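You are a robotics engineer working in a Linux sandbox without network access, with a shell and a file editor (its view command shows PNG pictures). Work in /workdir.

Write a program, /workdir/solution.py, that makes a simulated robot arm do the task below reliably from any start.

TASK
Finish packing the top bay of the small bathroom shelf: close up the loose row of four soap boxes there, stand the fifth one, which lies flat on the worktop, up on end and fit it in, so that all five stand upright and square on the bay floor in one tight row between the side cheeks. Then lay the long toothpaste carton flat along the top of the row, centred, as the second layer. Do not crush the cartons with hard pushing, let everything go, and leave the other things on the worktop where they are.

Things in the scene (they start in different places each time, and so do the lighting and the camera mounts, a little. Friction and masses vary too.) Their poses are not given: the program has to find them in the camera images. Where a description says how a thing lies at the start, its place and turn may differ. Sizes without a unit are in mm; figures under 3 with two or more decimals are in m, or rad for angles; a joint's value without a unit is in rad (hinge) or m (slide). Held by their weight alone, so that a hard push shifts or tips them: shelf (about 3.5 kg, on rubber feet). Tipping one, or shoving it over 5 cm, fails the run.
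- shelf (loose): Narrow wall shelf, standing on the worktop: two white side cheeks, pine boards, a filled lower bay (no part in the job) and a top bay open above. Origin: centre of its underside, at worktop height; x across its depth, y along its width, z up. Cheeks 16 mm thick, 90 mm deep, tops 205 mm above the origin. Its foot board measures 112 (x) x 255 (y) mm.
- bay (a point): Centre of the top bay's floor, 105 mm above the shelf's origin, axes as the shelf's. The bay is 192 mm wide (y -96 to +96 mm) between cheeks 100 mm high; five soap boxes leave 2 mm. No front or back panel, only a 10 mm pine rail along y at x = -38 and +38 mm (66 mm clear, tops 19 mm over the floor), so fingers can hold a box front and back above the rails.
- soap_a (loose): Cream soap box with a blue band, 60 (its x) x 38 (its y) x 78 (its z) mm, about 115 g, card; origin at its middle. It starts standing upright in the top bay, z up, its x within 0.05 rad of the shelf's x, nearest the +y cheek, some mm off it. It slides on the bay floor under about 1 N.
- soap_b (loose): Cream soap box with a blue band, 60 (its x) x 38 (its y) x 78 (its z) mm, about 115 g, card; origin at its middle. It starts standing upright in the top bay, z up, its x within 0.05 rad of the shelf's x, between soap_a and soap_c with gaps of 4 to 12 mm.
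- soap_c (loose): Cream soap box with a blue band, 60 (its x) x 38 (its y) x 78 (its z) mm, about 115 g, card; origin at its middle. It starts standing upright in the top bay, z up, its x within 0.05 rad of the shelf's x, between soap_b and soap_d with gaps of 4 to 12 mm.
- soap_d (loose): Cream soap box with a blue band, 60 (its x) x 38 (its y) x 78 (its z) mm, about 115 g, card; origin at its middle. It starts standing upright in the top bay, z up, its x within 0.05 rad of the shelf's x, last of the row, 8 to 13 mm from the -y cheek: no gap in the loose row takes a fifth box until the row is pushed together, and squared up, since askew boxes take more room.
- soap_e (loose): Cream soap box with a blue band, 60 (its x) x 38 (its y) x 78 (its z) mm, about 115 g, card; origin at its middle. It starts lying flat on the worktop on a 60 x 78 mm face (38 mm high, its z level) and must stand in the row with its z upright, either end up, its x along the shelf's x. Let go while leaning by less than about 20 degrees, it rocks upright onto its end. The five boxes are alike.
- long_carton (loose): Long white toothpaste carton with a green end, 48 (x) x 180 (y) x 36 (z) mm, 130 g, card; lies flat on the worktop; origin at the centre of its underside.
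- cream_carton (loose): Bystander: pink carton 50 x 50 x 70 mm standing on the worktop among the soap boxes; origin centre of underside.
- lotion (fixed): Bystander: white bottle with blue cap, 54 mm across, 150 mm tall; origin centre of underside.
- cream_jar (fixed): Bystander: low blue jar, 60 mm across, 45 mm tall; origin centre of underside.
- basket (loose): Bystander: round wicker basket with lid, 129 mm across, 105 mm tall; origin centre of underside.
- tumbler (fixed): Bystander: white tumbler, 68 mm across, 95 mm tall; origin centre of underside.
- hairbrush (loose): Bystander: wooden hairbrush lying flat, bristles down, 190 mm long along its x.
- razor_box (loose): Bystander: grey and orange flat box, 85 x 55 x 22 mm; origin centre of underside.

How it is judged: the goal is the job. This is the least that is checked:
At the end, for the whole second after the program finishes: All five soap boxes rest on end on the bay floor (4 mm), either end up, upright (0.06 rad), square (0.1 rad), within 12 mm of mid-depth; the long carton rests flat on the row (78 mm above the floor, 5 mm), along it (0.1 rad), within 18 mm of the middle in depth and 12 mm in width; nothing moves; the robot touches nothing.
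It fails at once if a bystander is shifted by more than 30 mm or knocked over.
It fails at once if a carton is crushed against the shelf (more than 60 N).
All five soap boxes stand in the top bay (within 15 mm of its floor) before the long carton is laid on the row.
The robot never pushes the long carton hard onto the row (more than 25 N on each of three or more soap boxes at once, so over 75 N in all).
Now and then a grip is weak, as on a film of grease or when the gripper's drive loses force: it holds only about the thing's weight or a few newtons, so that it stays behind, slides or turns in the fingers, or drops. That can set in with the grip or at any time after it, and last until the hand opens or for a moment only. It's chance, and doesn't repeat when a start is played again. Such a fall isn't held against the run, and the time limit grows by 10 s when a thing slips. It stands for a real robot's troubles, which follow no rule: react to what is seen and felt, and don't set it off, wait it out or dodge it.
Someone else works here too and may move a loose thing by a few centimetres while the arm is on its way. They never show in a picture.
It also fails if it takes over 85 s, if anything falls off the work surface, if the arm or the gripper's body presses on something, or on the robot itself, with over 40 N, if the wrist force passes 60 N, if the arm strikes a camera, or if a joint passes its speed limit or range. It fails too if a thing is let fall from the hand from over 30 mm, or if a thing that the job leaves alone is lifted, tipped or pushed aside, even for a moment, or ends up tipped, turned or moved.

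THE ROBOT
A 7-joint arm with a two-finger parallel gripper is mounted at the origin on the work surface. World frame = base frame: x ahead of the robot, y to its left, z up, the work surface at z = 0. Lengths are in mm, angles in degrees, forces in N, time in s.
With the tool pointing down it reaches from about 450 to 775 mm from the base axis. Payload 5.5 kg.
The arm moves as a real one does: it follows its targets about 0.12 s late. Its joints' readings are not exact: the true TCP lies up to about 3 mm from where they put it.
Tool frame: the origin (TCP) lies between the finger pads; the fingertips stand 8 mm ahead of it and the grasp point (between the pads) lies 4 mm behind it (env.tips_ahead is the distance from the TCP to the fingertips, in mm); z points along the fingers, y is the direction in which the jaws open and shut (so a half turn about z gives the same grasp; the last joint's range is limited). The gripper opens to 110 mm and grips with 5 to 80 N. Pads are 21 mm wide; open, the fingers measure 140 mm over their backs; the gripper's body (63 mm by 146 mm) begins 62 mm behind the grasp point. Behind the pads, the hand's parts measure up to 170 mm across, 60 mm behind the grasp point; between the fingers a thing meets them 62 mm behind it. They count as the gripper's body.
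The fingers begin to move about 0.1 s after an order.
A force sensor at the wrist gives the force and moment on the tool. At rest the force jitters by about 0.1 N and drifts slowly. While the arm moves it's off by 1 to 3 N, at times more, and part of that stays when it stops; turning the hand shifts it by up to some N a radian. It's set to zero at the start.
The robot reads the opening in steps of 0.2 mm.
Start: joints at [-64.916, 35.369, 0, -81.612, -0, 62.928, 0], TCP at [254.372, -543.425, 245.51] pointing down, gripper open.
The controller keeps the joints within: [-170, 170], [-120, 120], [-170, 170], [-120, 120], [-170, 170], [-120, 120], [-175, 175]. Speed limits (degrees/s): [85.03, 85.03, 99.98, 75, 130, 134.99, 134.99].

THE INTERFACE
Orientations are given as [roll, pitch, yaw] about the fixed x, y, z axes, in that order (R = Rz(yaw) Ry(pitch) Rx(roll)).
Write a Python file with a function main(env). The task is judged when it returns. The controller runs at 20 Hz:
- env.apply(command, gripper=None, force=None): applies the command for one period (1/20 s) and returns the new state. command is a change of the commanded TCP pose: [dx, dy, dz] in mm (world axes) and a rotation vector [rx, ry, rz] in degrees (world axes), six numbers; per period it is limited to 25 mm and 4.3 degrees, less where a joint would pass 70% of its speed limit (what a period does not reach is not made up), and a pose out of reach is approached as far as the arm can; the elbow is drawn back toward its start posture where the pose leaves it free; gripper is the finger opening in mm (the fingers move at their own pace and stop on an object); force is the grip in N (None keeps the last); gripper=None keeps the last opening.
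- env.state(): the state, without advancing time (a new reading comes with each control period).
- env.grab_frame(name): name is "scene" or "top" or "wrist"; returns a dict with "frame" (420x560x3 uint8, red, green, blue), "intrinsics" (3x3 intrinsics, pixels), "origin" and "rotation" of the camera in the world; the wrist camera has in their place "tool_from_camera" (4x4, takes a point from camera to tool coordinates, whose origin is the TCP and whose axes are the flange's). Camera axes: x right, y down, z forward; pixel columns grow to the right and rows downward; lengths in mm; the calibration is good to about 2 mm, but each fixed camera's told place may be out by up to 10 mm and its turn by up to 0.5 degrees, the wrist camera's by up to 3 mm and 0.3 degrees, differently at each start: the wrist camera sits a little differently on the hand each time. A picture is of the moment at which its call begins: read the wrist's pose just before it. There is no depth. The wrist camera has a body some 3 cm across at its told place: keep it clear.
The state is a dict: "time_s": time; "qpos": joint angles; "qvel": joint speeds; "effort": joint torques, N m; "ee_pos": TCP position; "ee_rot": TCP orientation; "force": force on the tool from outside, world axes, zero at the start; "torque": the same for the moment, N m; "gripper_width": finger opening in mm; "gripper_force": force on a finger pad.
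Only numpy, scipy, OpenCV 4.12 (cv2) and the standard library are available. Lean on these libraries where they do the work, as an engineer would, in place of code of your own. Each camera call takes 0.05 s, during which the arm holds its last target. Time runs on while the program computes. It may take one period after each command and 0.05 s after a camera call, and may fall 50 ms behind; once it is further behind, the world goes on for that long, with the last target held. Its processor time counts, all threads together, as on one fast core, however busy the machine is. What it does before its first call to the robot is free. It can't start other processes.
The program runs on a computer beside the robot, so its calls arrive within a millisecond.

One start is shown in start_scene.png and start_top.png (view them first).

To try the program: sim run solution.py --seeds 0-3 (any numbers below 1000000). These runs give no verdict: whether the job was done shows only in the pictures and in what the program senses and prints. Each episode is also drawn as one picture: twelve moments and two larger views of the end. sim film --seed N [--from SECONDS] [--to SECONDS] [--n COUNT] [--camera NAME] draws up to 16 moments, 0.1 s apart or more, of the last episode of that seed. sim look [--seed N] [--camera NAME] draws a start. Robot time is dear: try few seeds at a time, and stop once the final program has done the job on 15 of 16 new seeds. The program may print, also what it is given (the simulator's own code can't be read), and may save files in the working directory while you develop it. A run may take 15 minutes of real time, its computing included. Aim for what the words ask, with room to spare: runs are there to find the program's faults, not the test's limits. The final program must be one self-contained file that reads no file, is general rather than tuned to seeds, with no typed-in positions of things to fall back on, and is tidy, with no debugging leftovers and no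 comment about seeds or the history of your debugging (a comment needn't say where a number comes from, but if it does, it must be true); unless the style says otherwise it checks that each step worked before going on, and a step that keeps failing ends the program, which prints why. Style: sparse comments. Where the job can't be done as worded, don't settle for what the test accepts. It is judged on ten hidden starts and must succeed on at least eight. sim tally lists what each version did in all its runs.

View /workdir/start_scene.png

View /workdir/start_top.png

```bash
cd /workdir; ls -la; sim --help; sim run --help; sim look --help; sim film --help; nproc; python3 -c "import cv2,scipy,numpy;print(cv2.__version__,scipy.__version__,numpy.__version__)"
```

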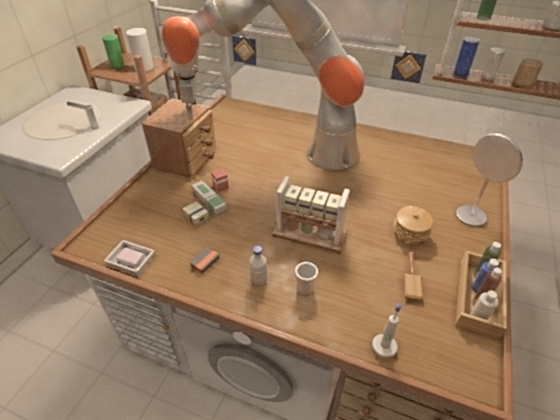

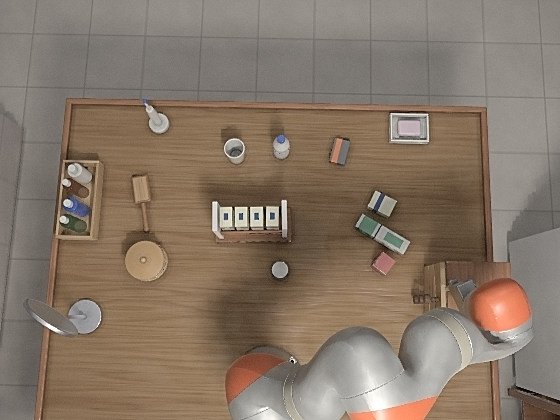

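```text
total 672
drwxr-xr-x  3 agent agent   4096 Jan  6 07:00 .
drwxr-xr-x 23 root  root    4096 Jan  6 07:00 ..
drwxr-xr-x  2 agent agent   4096 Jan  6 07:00 pics
-rw-r--r--  1 agent agent 342175 Jan  1  1970 start_scene.png
-rw-r--r--  1 agent agent 327706 Jan  1  1970 start_top.png
usage: sim [-h] {run,look,film,tally} ...

positional arguments:
  {run,look,film,tally}

options:
  -h, --help            show this help message and exit
usage: sim run [-h] [--seeds SEEDS] [--film] program

positional arguments:
  program

options:
  -h, --help     show this help message and exit
  --seeds SEEDS
  --film
usage: sim look [-h] [--seed SEED] [--camera CAMERA]

options:
  -h, --help       show this help message and exit
  --seed SEED
  --camera CAMERA
usage: sim film [-h] [--seed SEED] [--from START] [--to STOP] [--n N]
                [--camera CAMERA]

options:
  -h, --help       show this help message and exit
  --seed SEED
  --from START
  --to STOP
  --n N
  --camera CAMERA
4
4.12.0 1.16.1 2.3.5
```

```bash
cd /workdir; for s in 1 2 3 4 5 6; do sim look --seed $s --camera top; done; sim look --seed 1 --camera wrist; sim look --seed 1; ls pics; sim tally
```

```text
picture: /workdir/pics/look_1.png
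picture: /workdir/pics/look_2.png
picture: /workdir/pics/look_3.png
picture: /workdir/pics/look_4.png
picture: /workdir/pics/look_5.png
picture: /workdir/pics/look_6.png
picture: /workdir/pics/look_7.png
picture: /workdir/pics/look_8.png
look_1.png
look_2.png
look_3.png
look_4.png
look_5.png
look_6.png
look_7.png
look_8.png
no runs yet
```

```bash
cd /workdir; python3 -c "
import cv2,numpy as np
I=[cv2.imread(f'pics/look_{i}.png') for i in range(1,9)]
print([i.shape for i in I])
cv2.imwrite('m.png',np.vstack([np.hstack(I[0:3]),np.hstack(I[3:6]),np.hstack([I[6],I[7],I[7]*0])]))"
```

View /workdir/m.png

```text
[(420, 560, 3), (420, 560, 3), (420, 560, 3), (420, 560, 3), (420, 560, 3), (420, 560, 3), (420, 560, 3), (420, 560, 3)]
```

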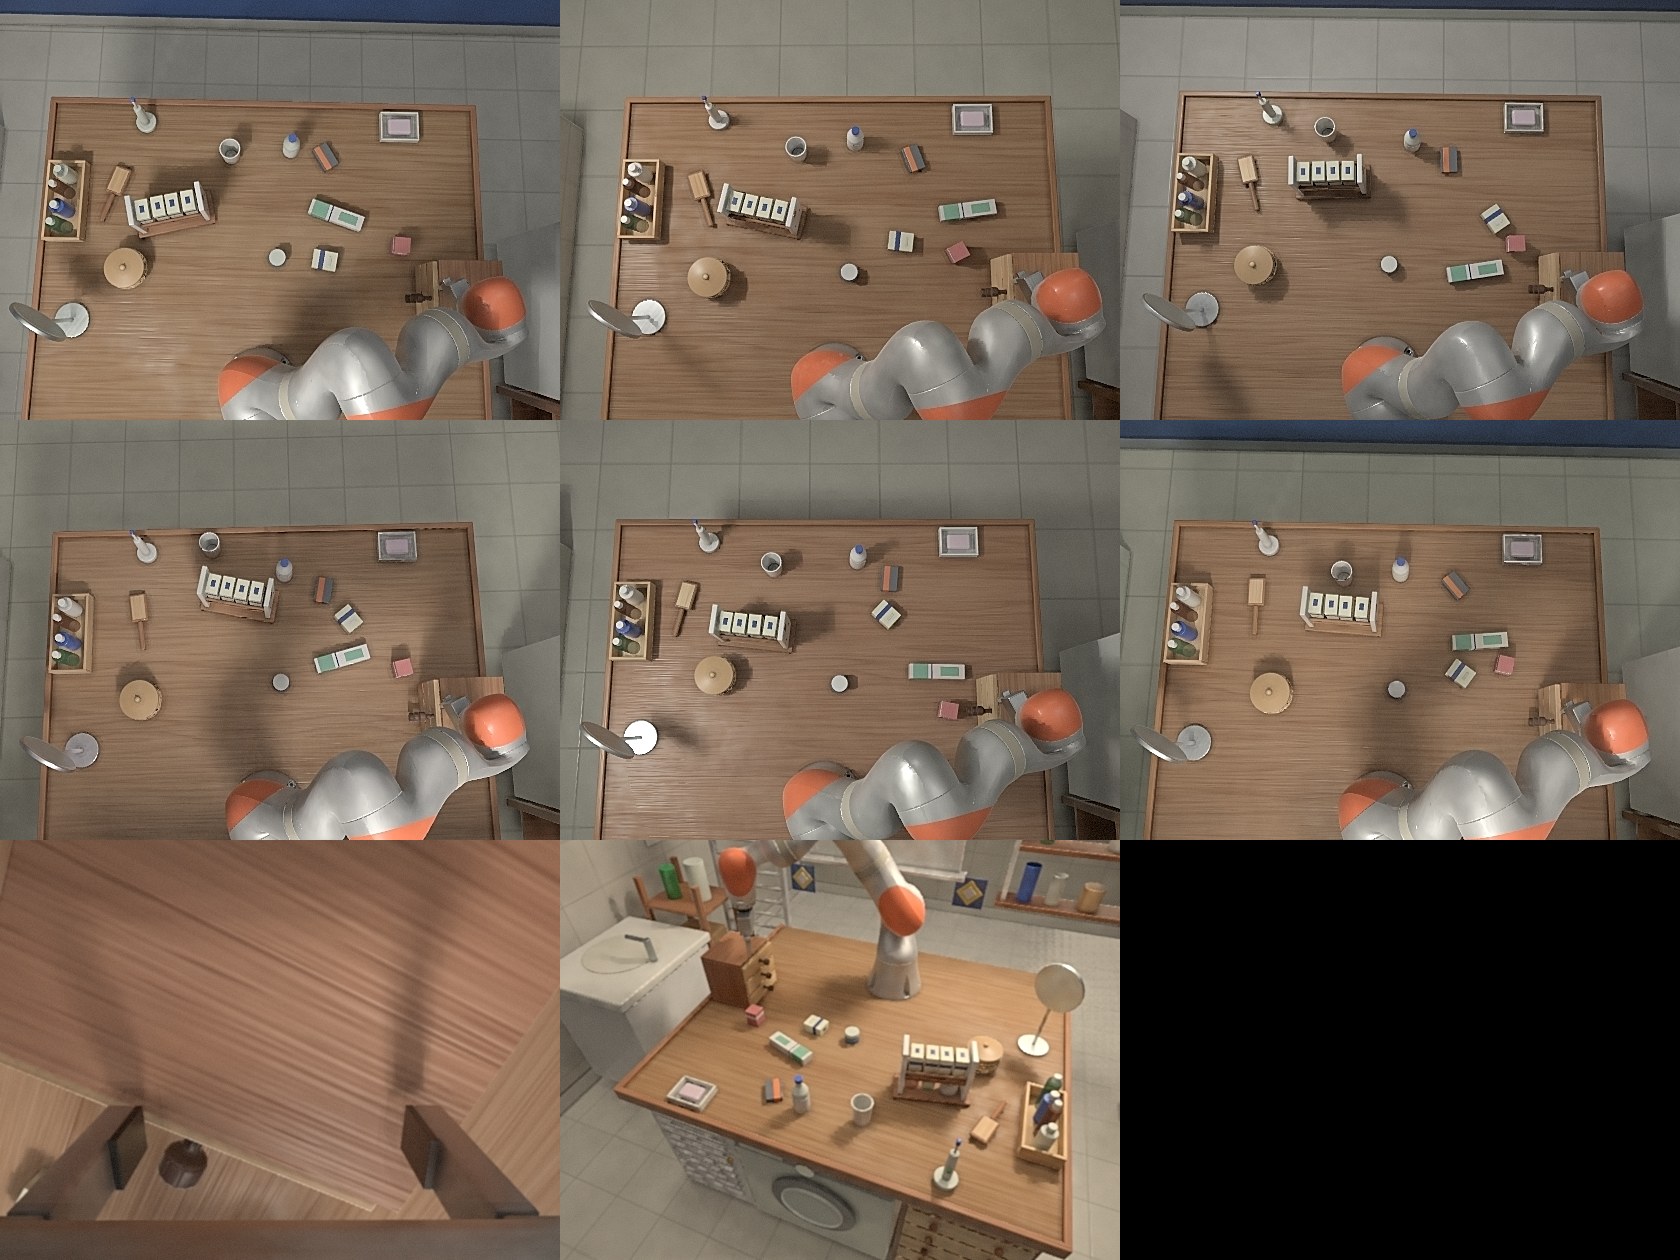

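```bash
mkdir -p /workdir/dev/d; cd /workdir; cat > dev/probe.py <<'E'
import numpy as np, pickle, cv2
from scipy.spatial.transform import Rotation as Ro
def main(env):
    log=[];frames=[]
    s=env.state(); print(s, env.tips_ahead, [a for a in dir(env) if not a.startswith('_')])
    def pose():
        s=env.state(); return np.array(s['ee_pos']),Ro.from_euler('xyz',s['ee_rot'],degrees=True)
    def snap(n):
        s=env.state(); f=env.grab_frame(n); f['state']=s; f['name']=n; frames.append(f)
        if len(frames)<4: print({k:v for k,v in f.items() if k not in('frame','state')})
    def go(p,R,v=250,w=50,g=None):
        p0,R0=pose(); d=np.array(p)-p0; r=(R*R0.inv()).as_rotvec(degrees=True)
        n=int(max(np.linalg.norm(d)/v,np.linalg.norm(r)/w,.3)*20*1.5)+1
        u=np.linspace(0,1,n+1); u=u*u*(3-2*u)
        for k in np.diff(u):
            c=np.r_[d*k,r*k]; log.append((c,env.apply(c,gripper=g)))
        for k in range(10): log.append((np.zeros(6),env.apply(np.zeros(6))))
        p1,R1=pose(); print(env.state()['time_s'],p1-p,(R*R1.inv()).as_rotvec(degrees=True),np.round(env.state()['qpos'],1),env.state()['force'])
    for n in('top','scene','wrist'):snap(n)
    p0,R0=pose()
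    down=lambda yaw:Ro.from_euler('z',yaw,degrees=True)*Ro.from_euler('x',180,degrees=True)
    y0=env.state()['ee_rot'][2]
    go(p0+[0,0,80],R0)
    a=lambda d:Ro.from_euler('z',d,degrees=True)*R0
    go([550,-330,300],a(65));snap('wrist');snap('top');snap('scene')
    go([550,-330,200],a(65),g=60);snap('wrist')
    go([550,-330,200],a(-25),g=110);snap('wrist')
    go([550,-330,330],a(65));
    go([580,200,380],a(65));snap('wrist');snap('top');snap('scene')
    go([580,200,300],a(155));snap('wrist')
    go([580,280,300],a(-25));snap('wrist')
    go([580,280,300],a(-25),g=0);snap('wrist')
    pickle.dump((log,frames),open('/workdir/dev/d/probe.pk','wb'))
E
sim run dev/probe.py --seeds 2; ls dev/d pics
```

```text
seed 2: ran (27.2 s)
  peaks (forces smoothed over 0.04 s; joint_speed as a share of its limit): {'wrist_N': 2.67, 'joint_speed': 0.7}
  printed:
    {'time_s': 0.0, 'qpos': array([-6.49155780e+01,  3.53688699e+01,  2.99859798e-04, -8.16120031e+01,
           -2.92939751e-04,  6.29284624e+01,  9.04499404e-05]), 'qvel': array([ 0.03212353,  0.01065589,  0.01869585, -0.04187232,  0.02591019,
           -0.01607762,  0.00529421]), 'effort': array([-2.45820183e-02, -6.02286322e+01, -5.29826972e-01,  2.46718574e+01,
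           -6.33521602e-01,  1.68639877e-02, -4.05145626e-03]), 'ee_pos': array([ 254.37816653, -543.41991208,  245.5089461 ]), 'ee_rot': array([-1.79999913e+02,  9.06646951e-02,  1.15084709e+02]), 'force': array([0., 0., 0.]), 'torque': array([ 0.00109356,  0.00570518, -0.00310726]), 'gripper_force': 0.0, 'gripper_width': 110.594} 8.0 ['Unreachable', 'apply', 'grab_frame', 'state', 'tips_ahead']
    {'intrinsics': array([[548.95760114,   0.        , 279.53447316],
           [  0.        , 548.95760114, 207.39408038],
           [  0.        ,   0.        ,   1.        ]]), 'origin': array([ 244.67446781,  -50.36265387, 1803.19132742]), 'rotation': array([-169.90070168,    1.23341553,  -89.90234487]), 'name': 'top'}
    {'intrinsics': array([[407.14686312,   0.        , 277.00983208],
           [  0.        , 407.14686312, 208.71919031],
           [  0.        ,   0.        ,   1.        ]]), 'origin': array([1475.27090418,  344.37438228, 1077.26363261]), 'rotation': array([-134.01916509,   -1.02154974,  112.55740672]), 'name': 'scene'}
    {'intrinsics': array([[363.30752747,   0.        , 275.88898082],
           [  0.        , 363.30752747, 205.6989638 ],
           [  0.        ,   0.        ,   1.        ]]), 'tool_from_camera': array([[-1.19070280e-03,  9.50553634e-01,  3.10558161e-01,
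            -7.97231406e+01],
           [-9.99999232e-01, -1.02491569e-03, -6.97017765e-04,
             2.27790779e+00],
           [-3.44256838e-04, -3.10558753e-01,  9.50554124e-01,
            -1.28640071e+02],
           [ 0.00000000e+00,  0.00000000e+00,  0.00000000e+00,
             1.00000000e+00]]), 'name': 'wrist'}
    1.15 [ 0.00394347  0.00352772 -0.00066686] [-0.0001296   0.00027724  0.00054804] [-64.9  31.2  -0.  -76.   -0.   72.7   0. ] [-0.18884245 -0.37266886  0.19109174]
    3.85 [-0.00119845  0.00671699  0.00010247] [-4.85079161e-04 -6.45307234e-04  5.97291975e-05] [-36.8  38.2  10.  -68.9  -6.4  73.3 -27.1] [-0.0856064  0.8685671  0.1580768]
    5.15 [-0.01146618 -0.01071307 -0.01660792] [-0.00110432 -0.00084123  0.00064964] [-34.6  43.6   6.  -74.8  -4.6  61.7 -28.1] [-0.05353841  0.93914     0.05544736]
    8.4 [-0.00466344 -0.00657617  0.00215091] [ 0.00075068 -0.00073142  0.00031677] [-25.6  43.7  -8.9 -74.8   6.9  61.9  54.6] [-0.15204388 -0.41975603  0.13116395]
    11.65 [-0.00342903 -0.00139     0.00188026] [ 2.42395304e-04 -5.24823737e-05  1.21827719e-03] [-35.3  37.    7.5 -66.4  -4.6  76.9 -28.3] [-0.26880215  0.7654894   0.32706685]
    15.35 [ 0.00192467 -0.0021814   0.00549666] [-0.00015356  0.00086924 -0.00027365] [ 15.2  31.4   6.3 -67.8  -3.3  80.9  21.1] [-0.45633744  1.14297294 -0.27384765]
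    18.75 [-0.00669212  0.01028093 -0.00178281] [-1.59908093e-05 -1.16034460e-03 -4.40373678e-04] [ 12.   34.5  11.1 -75.1  -6.6  70.9 -66.7] [-1.51286593  1.07678663  0.0953043 ]
    24.7 [-74.22491824  10.0674652  -10.40015304] [ 0.30748345  1.26332097 19.71802624] [  -8.    85.5  115.1  -82.9  -89.8  115.8 -174.7] [-0.2047783  -0.61837652  0.06978413]
    25.85 [-95.86967627  10.52254996 -15.43784952] [-1.71259777 -0.07309513 16.49795608] [  -8.5   88.8  118.5  -87.1  -90.   116.9 -174.7] [-0.55386037 -0.59116577  0.35276833]
seed 2 drawn, picture: /workdir/pics/film_1_2.png
1 run
dev/d:
probe.pk

pics:
film_1_2.png
look_1.png
look_2.png
look_3.png
look_4.png
look_5.png
look_6.png
look_7.png
look_8.png
```

```bash
cd /workdir; python3 -c "
import cv2,numpy as np,pickle
log,fr=pickle.load(open('dev/d/probe.pk','rb'))
I=[f['frame'][...,::-1] for f in fr[3:]]
print(len(I))
I=[I[i] for i in (0,3,4,5,8,10,1,6,7)]
cv2.imwrite('m.png',np.vstack([np.hstack(I[0:3]),np.hstack(I[3:6]),np.hstack(I[6:9])]))"
```

View /workdir/m.png

View /workdir/pics/film_1_2.png

```text
11
```

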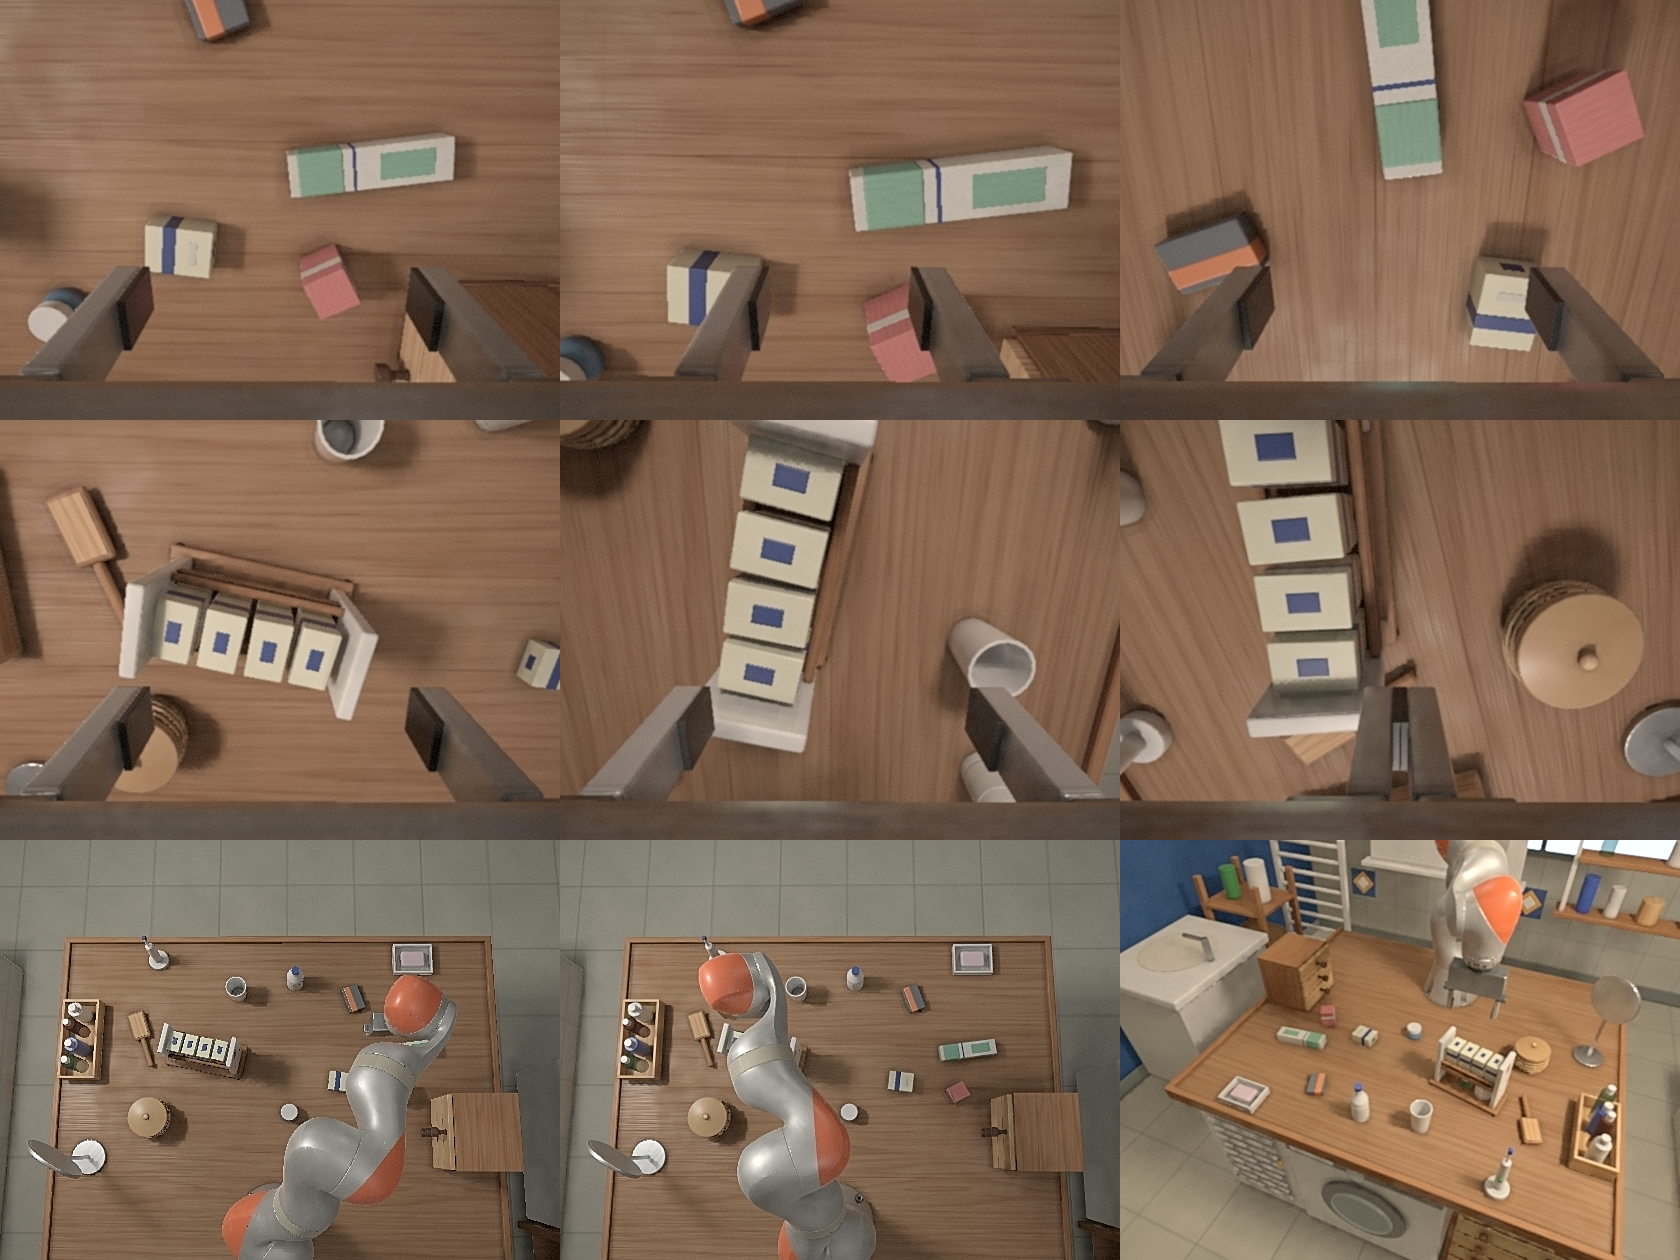

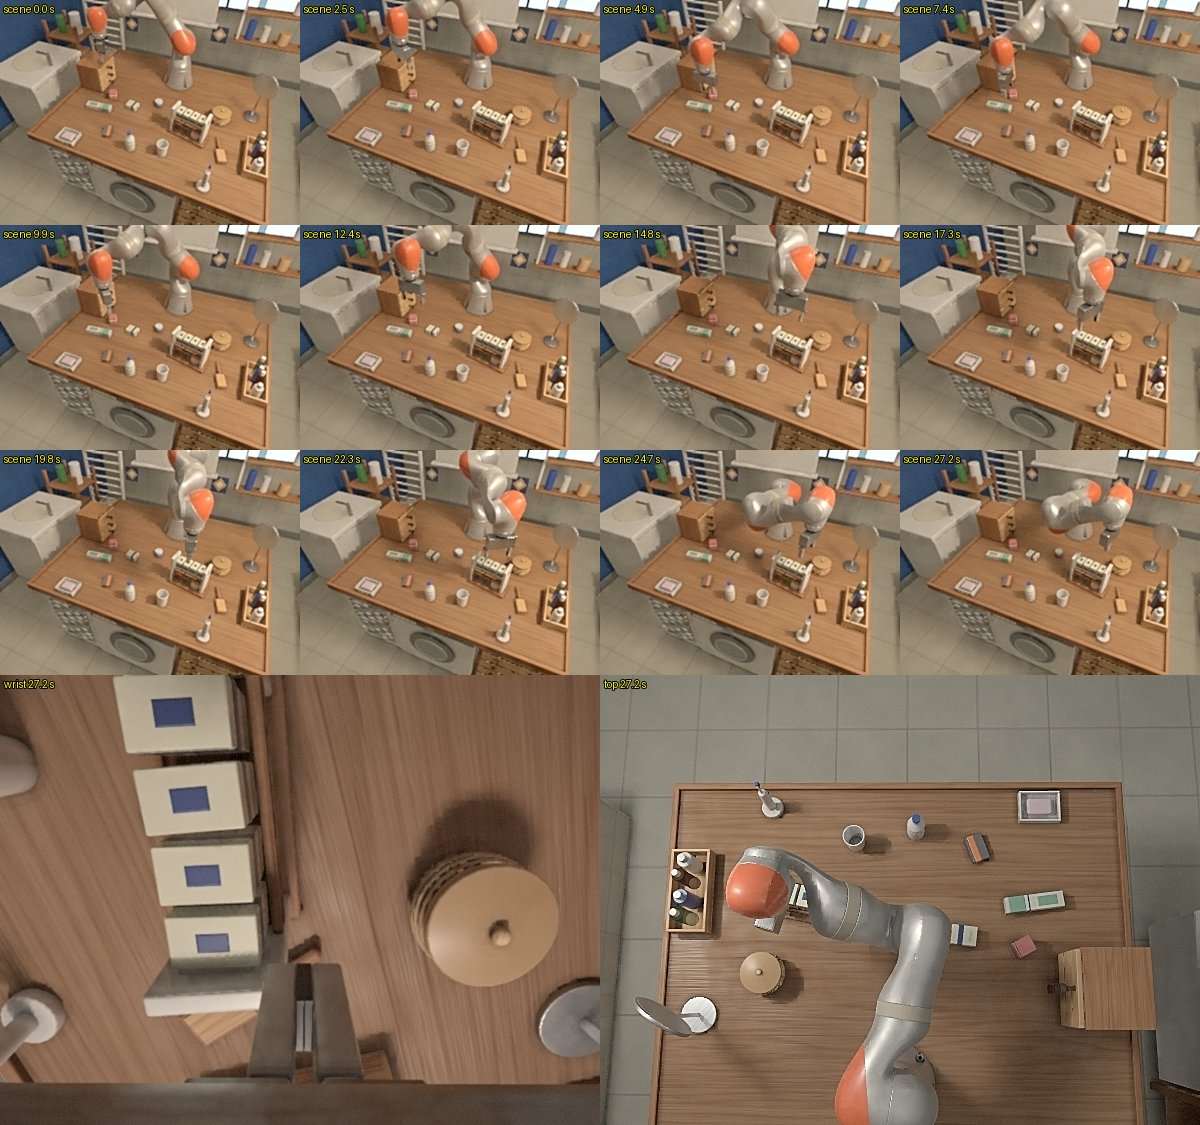

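```bash
cd /workdir; cat > dev/kin.py <<'E'
import cv2,numpy as np,pickle
from scipy.spatial.transform import Rotation as Ro
log,fr=pickle.load(open('dev/d/probe.pk','rb'))
I=[f['frame'][...,::-1] for f in fr[3:]]
z=lambda i,x,y,w=280,h=210,k=3:cv2.resize(I[i][y:y+h,x:x+w],None,fx=k,fy=k,interpolation=cv2.INTER_CUBIC)
cv2.imwrite('m.png',np.vstack([np.hstack([z(5,110,100),z(8,90,130)]),np.hstack([z(3,260,100),z(4,280,170)])]))
from scipy.optimize import least_squares
def fk(q,L):
    R=np.eye(3);p=np.zeros(3)
    for a,ax,l in zip(q,[(0,0,1),(0,1,0),(0,0,1),(0,-1,0),(0,0,1),(0,1,0),(0,0,1)],[0,L[0],0,L[1],0,L[2],0]):
        p=p+R[:,2]*l; R=R@Ro.from_rotvec(np.array(ax)*a,degrees=True).as_matrix()
    return p+R[:,2]*L[3],R
S=[s for c,s in log[::10]]
r=least_squares(lambda L:np.concatenate([fk(s['qpos'],L)[0]-s['ee_pos'] for s in S]),[360,420,400,250]);print(r.x,np.abs(r.fun).max())
for s in S[::10]: print((Ro.from_matrix(fk(s['qpos'],r.x)[1]).inv()*Ro.from_euler('xyz',s['ee_rot'],degrees=True)).as_rotvec(degrees=True))
np.set_printoptions(precision=2,suppress=True,linewidth=200)
p=fr[0]['state']['ee_pos'].copy()
for c,s in log[:105]:
    p=p+c[:3];print(s['time_s'],p-s['ee_pos'],c[:3],s['qpos'][2],s['force'],s['torque'],s['gripper_width'])
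E
python3 dev/kin.py
```

View /workdir/m.png

```text
[360.  420.  400.  275.5] 4.547473508864641e-13
[-3.53091266e-14  2.88796850e-14 -7.63061226e-14]
[-4.94564702e-14  7.30406448e-15 -5.40797522e-14]
[-1.20668505e-14 -4.27891762e-15 -5.08790989e-14]
[-1.24684358e-14  1.13043516e-14 -6.18120222e-14]
[-2.78298535e-15 -5.35957630e-14 -5.72480430e-14]
[ 2.16675288e-14  6.32135243e-14 -5.07755055e-14]
0.2 [ 0.01 -0.01  2.18] [0.   0.   2.24] -0.00018675683993447353 [-0.17 -0.13 -1.09] [-0.   -0.01 -0.  ] 110.594
0.25 [ 0.04 -0.07  7.42] [0.   0.   6.08] -9.438355541876157e-05 [ 0.17 -0.37 -1.96] [ 0.01 -0.   -0.02] 110.594
0.3 [ 0.07 -0.15 13.46] [0.   0.   8.96] 0.00026102579690654744 [-0.2  -0.07 -3.21] [ 0.01 -0.    0.01] 110.594
0.35 [ 0.08 -0.17 18.69] [ 0.    0.   10.88] 0.0005205426608698597 [-0.61 -0.36 -2.91] [ 0.    0.01 -0.01] 110.594
0.4 [ 0.05 -0.11 22.33] [ 0.    0.   11.84] 0.0003864851924989843 [-0.42  0.02 -2.61] [-0.   -0.01 -0.  ] 110.594
0.45 [ 0.01 -0.02 24.09] [ 0.    0.   11.84] 0.0006968821876093837 [ 0.36 -0.46 -1.81] [ 0.01 -0.01  0.  ] 110.594
0.5 [-0.03  0.08 23.87] [ 0.    0.   10.88] -0.0003751062838900897 [ 0.05 -0.4  -0.38] [ 0.    0.   -0.02] 110.594
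0.55 [-0.07  0.16 21.63] [0.   0.   8.96] 0.00023009731247051367 [0.35 0.43 1.38] [-0.    0.01  0.  ] 110.594
0.6 [-0.09  0.23 17.35] [0.   0.   6.08] -0.000557869724041062 [-0.45  0.12  1.57] [-0.    0.01 -0.  ] 110.594
0.65 [-0.11  0.25 11.03] [0.   0.   2.24] -0.0006437510523275803 [-0.56  0.5   2.83] [-0.   -0.   -0.01] 110.594
0.7 [-0.1   0.27  5.16] [0. 0. 0.] -0.00030830384909206565 [0.68 0.28 3.02] [-0.01 -0.   -0.01] 110.594
0.75 [-0.08  0.24  2.07] [0. 0. 0.] -0.0009645561060972962 [ 0.21 -0.39  1.48] [ 0.    0.02 -0.  ] 110.594
0.8 [-0.06  0.15  0.79] [0. 0. 0.] 9.530149941158662e-05 [-0.23 -0.12  0.97] [ 0.02 -0.   -0.01] 110.594
0.85 [-0.03  0.08  0.31] [0. 0. 0.] -0.0005669846775187245 [ 0.07 -0.29  0.19] [-0.01  0.   -0.01] 110.594
0.9 [-0.01  0.04  0.12] [0. 0. 0.] 3.690619027907902e-06 [-0.17  0.04  0.23] [ 0.01 -0.   -0.01] 110.594
0.95 [-0.    0.02  0.05] [0. 0. 0.] 0.00026636116981451657 [ 0.03 -0.01  0.03] [-0.   -0.01 -0.01] 110.594
1.0 [0.   0.01 0.01] [0. 0. 0.] 7.495667367776839e-05 [-0.27  0.04  0.07] [ 0. -0. -0.] 110.594
1.05 [0.   0.   0.01] [0. 0. 0.] -0.0001380272160848485 [ 0.14 -0.19 -0.18] [-0.01 -0.   -0.  ] 110.594
1.1 [0.   0.01 0.  ] [0. 0. 0.] -7.830316890688705e-05 [ 0.06 -0.13 -0.04] [0.   0.   0.01] 110.594
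1.15 [ 0.01  0.01 -0.  ] [0. 0. 0.] -6.615955417609907e-06 [-0.19 -0.37  0.19] [ 0.    0.01 -0.  ] 110.594
1.2 [ 0.42  0.31 -0.04] [ 0.45  0.33 -0.04] 0.0010369022416478594 [-0.43 -0.19 -0.19] [-0.01 -0.   -0.  ] 110.594
1.25 [ 1.52  1.14 -0.14] [ 1.33  0.96 -0.11] 0.017292135401856534 [-0.54 -0.37 -0.13] [-0.03  0.03  0.  ] 110.594
1.3 [ 3.12  2.26 -0.26] [ 2.16  1.56 -0.19] 0.050595090412554354 [-0.8  -0.9  -0.14] [-0.03  0.06  0.01] 110.594
1.35 [ 4.8   3.45 -0.4 ] [ 2.95  2.13 -0.25] 0.12763677061555695 [-1.18 -0.73 -0.47] [-0.03  0.05 -0.  ] 110.594
1.4 [ 6.43  4.64 -0.54] [ 3.7   2.67 -0.32] 0.25224530628281533 [-0.37 -1.   -0.59] [-0.03  0.05  0.  ] 110.594
1.45 [ 7.99  5.78 -0.68] [ 4.41  3.18 -0.38] 0.4219404537104294 [-0.83 -0.53 -0.5 ] [-0.03  0.05 -0.01] 110.594
1.5 [ 9.49  6.87 -0.81] [ 5.07  3.66 -0.44] 0.6341088814419319 [-0.27 -1.09 -0.51] [-0.02  0.05 -0.01] 110.594
1.55 [10.88  7.89 -0.92] [ 5.7   4.11 -0.49] 0.887555840844017 [-0.43 -0.23 -0.36] [-0.03  0.04 -0.  ] 110.594
1.6 [12.19  8.85 -1.05] [ 6.28  4.53 -0.54] 1.1780487142924532 [-0.45  0.15 -0.26] [-0.02  0.03  0.01] 110.594
1.65 [13.43  9.73 -1.12] [ 6.82  4.93 -0.59] 1.5018087934013702 [-0.69 -0.42 -0.03] [-0.03  0.04 -0.  ] 110.594
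1.7 [14.55 10.59 -1.24] [ 7.32  5.29 -0.63] 1.857746890643203 [-0.34 -0.79 -0.33] [-0.02  0.03  0.  ] 110.594
1.75 [15.6  11.37 -1.34] [ 7.78  5.62 -0.67] 2.242272104655677 [-0.48 -1.   -0.25] [-0.03  0.03 -0.01] 110.594
1.8 [16.56 12.09 -1.43] [ 8.2   5.92 -0.71] 2.6509506653200465 [-0.67 -0.17 -0.1 ] [-0.02  0.04 -0.01] 110.594
1.85 [17.4  12.77 -1.54] [ 8.57  6.19 -0.74] 3.082140402711143 [-0.1  -0.1  -0.39] [-0.02  0.02 -0.  ] 110.594
1.9 [18.2  13.33 -1.58] [ 8.91  6.43 -0.77] 3.532487200428575 [-0.79 -0.47  1.38] [-0.02  0.03  0.01] 110.594
1.95 [18.9  13.84 -1.63] [ 9.2   6.64 -0.79] 3.9980871411470353 [-1.59 -0.03 -0.01] [-0.02  0.04  0.  ] 110.594
2.0 [19.51 14.29 -1.69] [ 9.45  6.82 -0.82] 4.476359723937219 [-1.4   0.84 -0.41] [-0.02  0.02 -0.01] 110.594
2.05 [20.02 14.68 -1.74] [ 9.65  6.97 -0.83] 4.96478493496786 [ 0.15 -0.53  0.19] [-0.02  0.02  0.01] 110.594
2.1 [20.46 15.01 -1.77] [ 9.82  7.09 -0.85] 5.458006330908854 [ 0.36  0.19 -0.51] [-0.02  0.02 -0.  ] 110.594
2.15 [20.79 15.26 -1.81] [ 9.95  7.18 -0.86] 5.95520844631398 [-0.36 -0.2  -0.47] [-0.01  0.01  0.  ] 110.594
2.2 [21.05 15.45 -1.83] [10.03  7.24 -0.87] 6.451447971915073 [-0.31  1.18 -0.73] [0.   0.01 0.  ] 110.594
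2.25 [21.22 15.59 -1.85] [10.07  7.27 -0.87] 6.94312593655727 [-0.9  -0.35  0.2 ] [-0.01 -0.   -0.  ] 110.594
2.3 [21.3  15.65 -1.85] [10.07  7.27 -0.87] 7.428933928336159 [ 1.05  0.37 -0.06] [-0. -0.  0.] 110.594
2.35 [21.3  15.64 -1.85] [10.03  7.24 -0.87] 7.904787148938576 [0.18 1.24 0.13] [-0.  0.  0.] 110.594
2.4 [21.2  15.57 -1.85] [ 9.95  7.18 -0.86] 8.367566868228884 [-1.02  0.93  0.24] [ 0.   -0.01  0.01] 110.594
2.45 [21.01 15.44 -1.83] [ 9.82  7.09 -0.85] 8.815693956939965 [-0.29  0.45 -0.19] [-0.01 -0.01  0.01] 110.594
2.5 [20.74 15.25 -1.82] [ 9.65  6.97 -0.83] 9.244391570957486 [ 0.05  0.45 -0.06] [-0.   -0.    0.01] 110.594
2.55 [20.38 14.98 -1.78] [ 9.45  6.82 -0.82] 9.65304452165932 [-0.58  0.36  0.62] [ 0.01 -0.01  0.01] 110.594
2.6 [19.93 14.64 -1.74] [ 9.2   6.64 -0.79] 10.038569591710438 [0.52 0.77 0.28] [ 0.02 -0.02 -0.  ] 110.594
2.65 [19.4  14.25 -1.7 ] [ 8.91  6.43 -0.77] 10.39803782068894 [ 0.27  1.22 -0.63] [ 0.01 -0.03  0.01] 110.594
2.7 [18.77 13.79 -1.64] [ 8.57  6.19 -0.74] 10.731378862690597 [-0.22  0.55 -0.2 ] [ 0.01 -0.02 -0.01] 110.594
2.75 [18.06 13.25 -1.59] [ 8.2   5.92 -0.71] 11.036200832310678 [ 0.24  1.81 -1.05] [ 0.01 -0.02  0.01] 110.594
2.8 [17.26 12.66 -1.51] [ 7.78  5.62 -0.67] 11.310504222293607 [-0.34  0.98 -1.39] [ 0.01 -0.02  0.  ] 110.594
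2.85 [16.38 12.01 -1.43] [ 7.32  5.29 -0.63] 11.551735896496101 [-0.28  1.64 -0.16] [ 0.02 -0.03  0.  ] 110.594
2.9 [15.4  11.28 -1.34] [ 6.82  4.93 -0.59] 11.761737544766863 [-0.47  1.99 -0.51] [ 0.02 -0.03  0.  ] 110.594
2.95 [14.33 10.48 -1.25] [ 6.28  4.53 -0.54] 11.937547854287477 [0.2  0.71 0.32] [ 0.02 -0.04  0.  ] 110.594
3.0 [13.18  9.62 -1.15] [ 5.7   4.11 -0.49] 12.079098037720229 [0.74 0.88 0.39] [ 0.02 -0.05  0.01] 110.594
3.05 [11.94  8.71 -1.04] [ 5.07  3.66 -0.44] 12.184477270451737 [0.57 0.42 0.24] [ 0.03 -0.04  0.01] 110.594
3.1 [10.6   7.72 -0.92] [ 4.41  3.18 -0.38] 12.253778283832034 [ 0.68  1.73 -0.52] [ 0.02 -0.05 -0.  ] 110.594
3.15 [ 9.18  6.67 -0.79] [ 3.7   2.67 -0.32] 12.286750645747873 [1.2  1.12 0.43] [ 0.02 -0.04  0.  ] 110.594
3.2 [ 7.68  5.57 -0.66] [ 2.95  2.13 -0.25] 12.281288901575763 [0.21 1.13 0.22] [ 0.03 -0.05  0.01] 110.594
3.25 [ 6.12  4.43 -0.5 ] [ 2.16  1.56 -0.19] 12.233244374160536 [0.3  1.15 0.01] [ 0.03 -0.05  0.01] 110.594
3.3 [ 4.39  3.14 -0.35] [ 1.33  0.96 -0.11] 12.155927668479514 [0.92 0.98 0.1 ] [ 0.04 -0.07  0.01] 110.594
3.35 [ 2.62  1.85 -0.2 ] [ 0.45  0.33 -0.04] 12.035994925743225 [1.18 1.05 0.27] [ 0.03 -0.05  0.  ] 110.594
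3.4 [ 1.2   0.81 -0.07] [0. 0. 0.] 11.875568122506717 [ 0.58  1.38 -0.05] [ 0.03 -0.06 -0.  ] 110.594
3.45 [ 0.49  0.3  -0.01] [0. 0. 0.] 11.681618457485607 [-0.04  1.25 -0.06] [ 0.01 -0.03  0.  ] 110.594
3.5 [0.2  0.1  0.01] [0. 0. 0.] 11.469639371057628 [0.06 0.95 0.12] [-0.01 -0.01  0.  ] 110.594
3.55 [0.07 0.04 0.01] [0. 0. 0.] 11.252228897359746 [0.04 0.75 0.16] [-0. -0. -0.] 110.594
3.6 [0.03 0.03 0.01] [0. 0. 0.] 11.035809073712224 [-0.17  0.88  0.24] [-0.01 -0.01  0.  ] 110.594
3.65 [0.02 0.01 0.01] [0. 0. 0.] 10.82288044413457 [-0.15  0.71 -0.03] [-0.   -0.01 -0.  ] 110.594
3.7 [0.01 0.01 0.01] [0. 0. 0.] 10.61341111378875 [-0.25  0.82  0.19] [ 0. -0. -0.] 110.594
3.75 [0.01 0.01 0.  ] [0. 0. 0.] 10.407404928167237 [-0.23  0.84  0.3 ] [ 0.01 -0.01  0.  ] 110.594
3.8 [0.01 0.   0.  ] [0. 0. 0.] 10.205271253812203 [0.02 0.78 0.2 ] [-0.02 -0.01  0.01] 110.594
3.85 [ 0.01 -0.   -0.  ] [0. 0. 0.] 10.007967976620755 [-0.09  0.87  0.16] [-0.   -0.01  0.  ] 110.594
4.05 [-0.01 -0.   -1.64] [-0.   -0.   -1.68] 9.607771016629085 [0.01 0.64 0.8 ] [0.01 0.01 0.  ] 110.594
4.1 [-0.05  0.03 -5.7 ] [-0.   -0.   -4.69] 9.526019603076332 [-0.02  0.6   1.78] [-0.01  0.   -0.  ] 110.594
4.15 [ -0.09   0.06 -10.59] [-0.   -0.   -7.15] 9.382926634380103 [-0.67  1.09  2.46] [ 0. -0. -0.] 101.398
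4.2 [ -0.15   0.09 -15.21] [-0.   -0.   -9.06] 9.202761377008155 [-0.4   1.17  2.65] [-0.01 -0.    0.01] 84.458
4.25 [ -0.2    0.12 -18.99] [ -0.    -0.   -10.42] 9.002299300889282 [0.22 1.13 1.94] [-0. -0.  0.] 68.97
4.3 [ -0.23   0.12 -21.72] [ -0.    -0.   -11.24] 8.79153025580775 [0.48 1.12 1.35] [-0.01 -0.01 -0.  ] 63.162
4.35 [ -0.23   0.13 -23.32] [ -0.    -0.   -11.52] 8.573472936985814 [-0.62  1.1   0.47] [ 0. -0.  0.] 60.984
4.4 [ -0.22   0.12 -23.76] [ -0.    -0.   -11.24] 8.353372201700724 [-0.85  0.93 -0.06] [ 0.01 -0.01 -0.  ] 60.5
4.45 [ -0.17   0.1  -23.05] [ -0.    -0.   -10.42] 8.133693594288752 [-0.04  1.71 -0.15] [-0. -0.  0.] 60.016
4.5 [ -0.14   0.08 -21.23] [-0.   -0.   -9.06] 7.9173562443826535 [-1.19  2.01  0.52] [-0.   -0.01  0.  ] 60.016
4.55 [ -0.07   0.05 -18.22] [-0.   -0.   -7.15] 7.707645004093931 [-0.08  1.31 -1.59] [-0.01 -0.01  0.02] 60.016
4.6 [ -0.02   0.01 -14.11] [-0.   -0.   -4.69] 7.508975474452355 [ 0.15  0.85 -1.56] [-0.   -0.01  0.  ] 60.016
4.65 [ 0.07 -0.05 -8.73] [-0.   -0.   -1.68] 7.324368433853415 [ 0.08  0.46 -2.  ] [ 0.01 -0.01  0.02] 60.016
4.7 [ 0.1  -0.06 -4.07] [0. 0. 0.] 7.1564240424085135 [-0.06  0.53 -1.56] [-0.01 -0.01 -0.01] 60.016
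4.75 [ 0.16 -0.1  -1.59] [0. 0. 0.] 7.004800076530109 [-0.07  1.11 -1.36] [-0.01  0.    0.  ] 60.016
4.8 [ 0.12 -0.08 -0.59] [0. 0. 0.] 6.864495570628917 [ 0.06  1.12 -0.54] [-0.01 -0.01 -0.  ] 60.016
4.85 [ 0.07 -0.04 -0.22] [0. 0. 0.] 6.729948668378759 [ 0.19  1.07 -0.4 ] [-0.   -0.    0.02] 60.016
4.9 [ 0.04 -0.01 -0.09] [0. 0. 0.] 6.599606508084573 [-0.12  1.01 -0.17] [-0.01 -0.01  0.01] 60.016
4.95 [ 0.02 -0.01 -0.03] [0. 0. 0.] 6.472447905280273 [-0.11  1.16 -0.07] [-0.01 -0.01  0.  ] 60.016
5.0 [ 0.02  0.   -0.02] [0. 0. 0.] 6.347757944359936 [0.03 1.14 0.01] [-0.01 -0.    0.  ] 60.016
5.05 [ 0.01 -0.   -0.  ] [0. 0. 0.] 6.226228066133587 [-0.14  0.99  0.17] [ 0.   -0.    0.01] 60.016
5.1 [ 0.    0.01 -0.  ] [0. 0. 0.] 6.106806430341838 [0.13 0.95 0.05] [-0.01 -0.01  0.01] 60.016
5.15 [0.01 0.01 0.  ] [0. 0. 0.] 5.9893595339555805 [-0.05  0.94  0.06] [-0.    0.02  0.01] 60.016
5.25 [ 0. -0. -0.] [0. 0. 0.] 5.801680959602572 [0.   1.08 0.15] [ 0.  0. -0.] 60.016
5.3 [0.01 0.   0.  ] [0. 0. 0.] 5.717708087303087 [-0.02  1.14 -0.09] [-0.01  0.01  0.  ] 60.016
5.35 [ 0. -0. -0.] [0. 0. 0.] 5.597540323069095 [-0.07  1.09  0.17] [-0.   -0.01 -0.01] 69.21199999999999
5.4 [0.01 0.01 0.01] [0. 0. 0.] 5.437117292340651 [-0.21  1.2   0.14] [-0.    0.01  0.01] 85.91
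5.45 [ 0.01  0.01 -0.  ] [0. 0. 0.] 5.24095099375842 [0.01 0.8  0.04] [-0.01 -0.01  0.01] 101.15599999999999
5.5 [0.01 0.01 0.  ] [0. 0. 0.] 5.011430023129279 [-0.56  0.86 -0.04] [0.01 0.01 0.  ] 106.964
5.55 [0.01 0.01 0.  ] [0. 0. 0.] 4.750997770225376 [-0.33  0.84  0.03] [-0.01 -0.01  0.  ] 108.89999999999999
5.6 [0.01 0.01 0.01] [0. 0. 0.] 4.460931858578162 [-0.14  1.38  0.15] [0.   0.   0.01] 109.626
```

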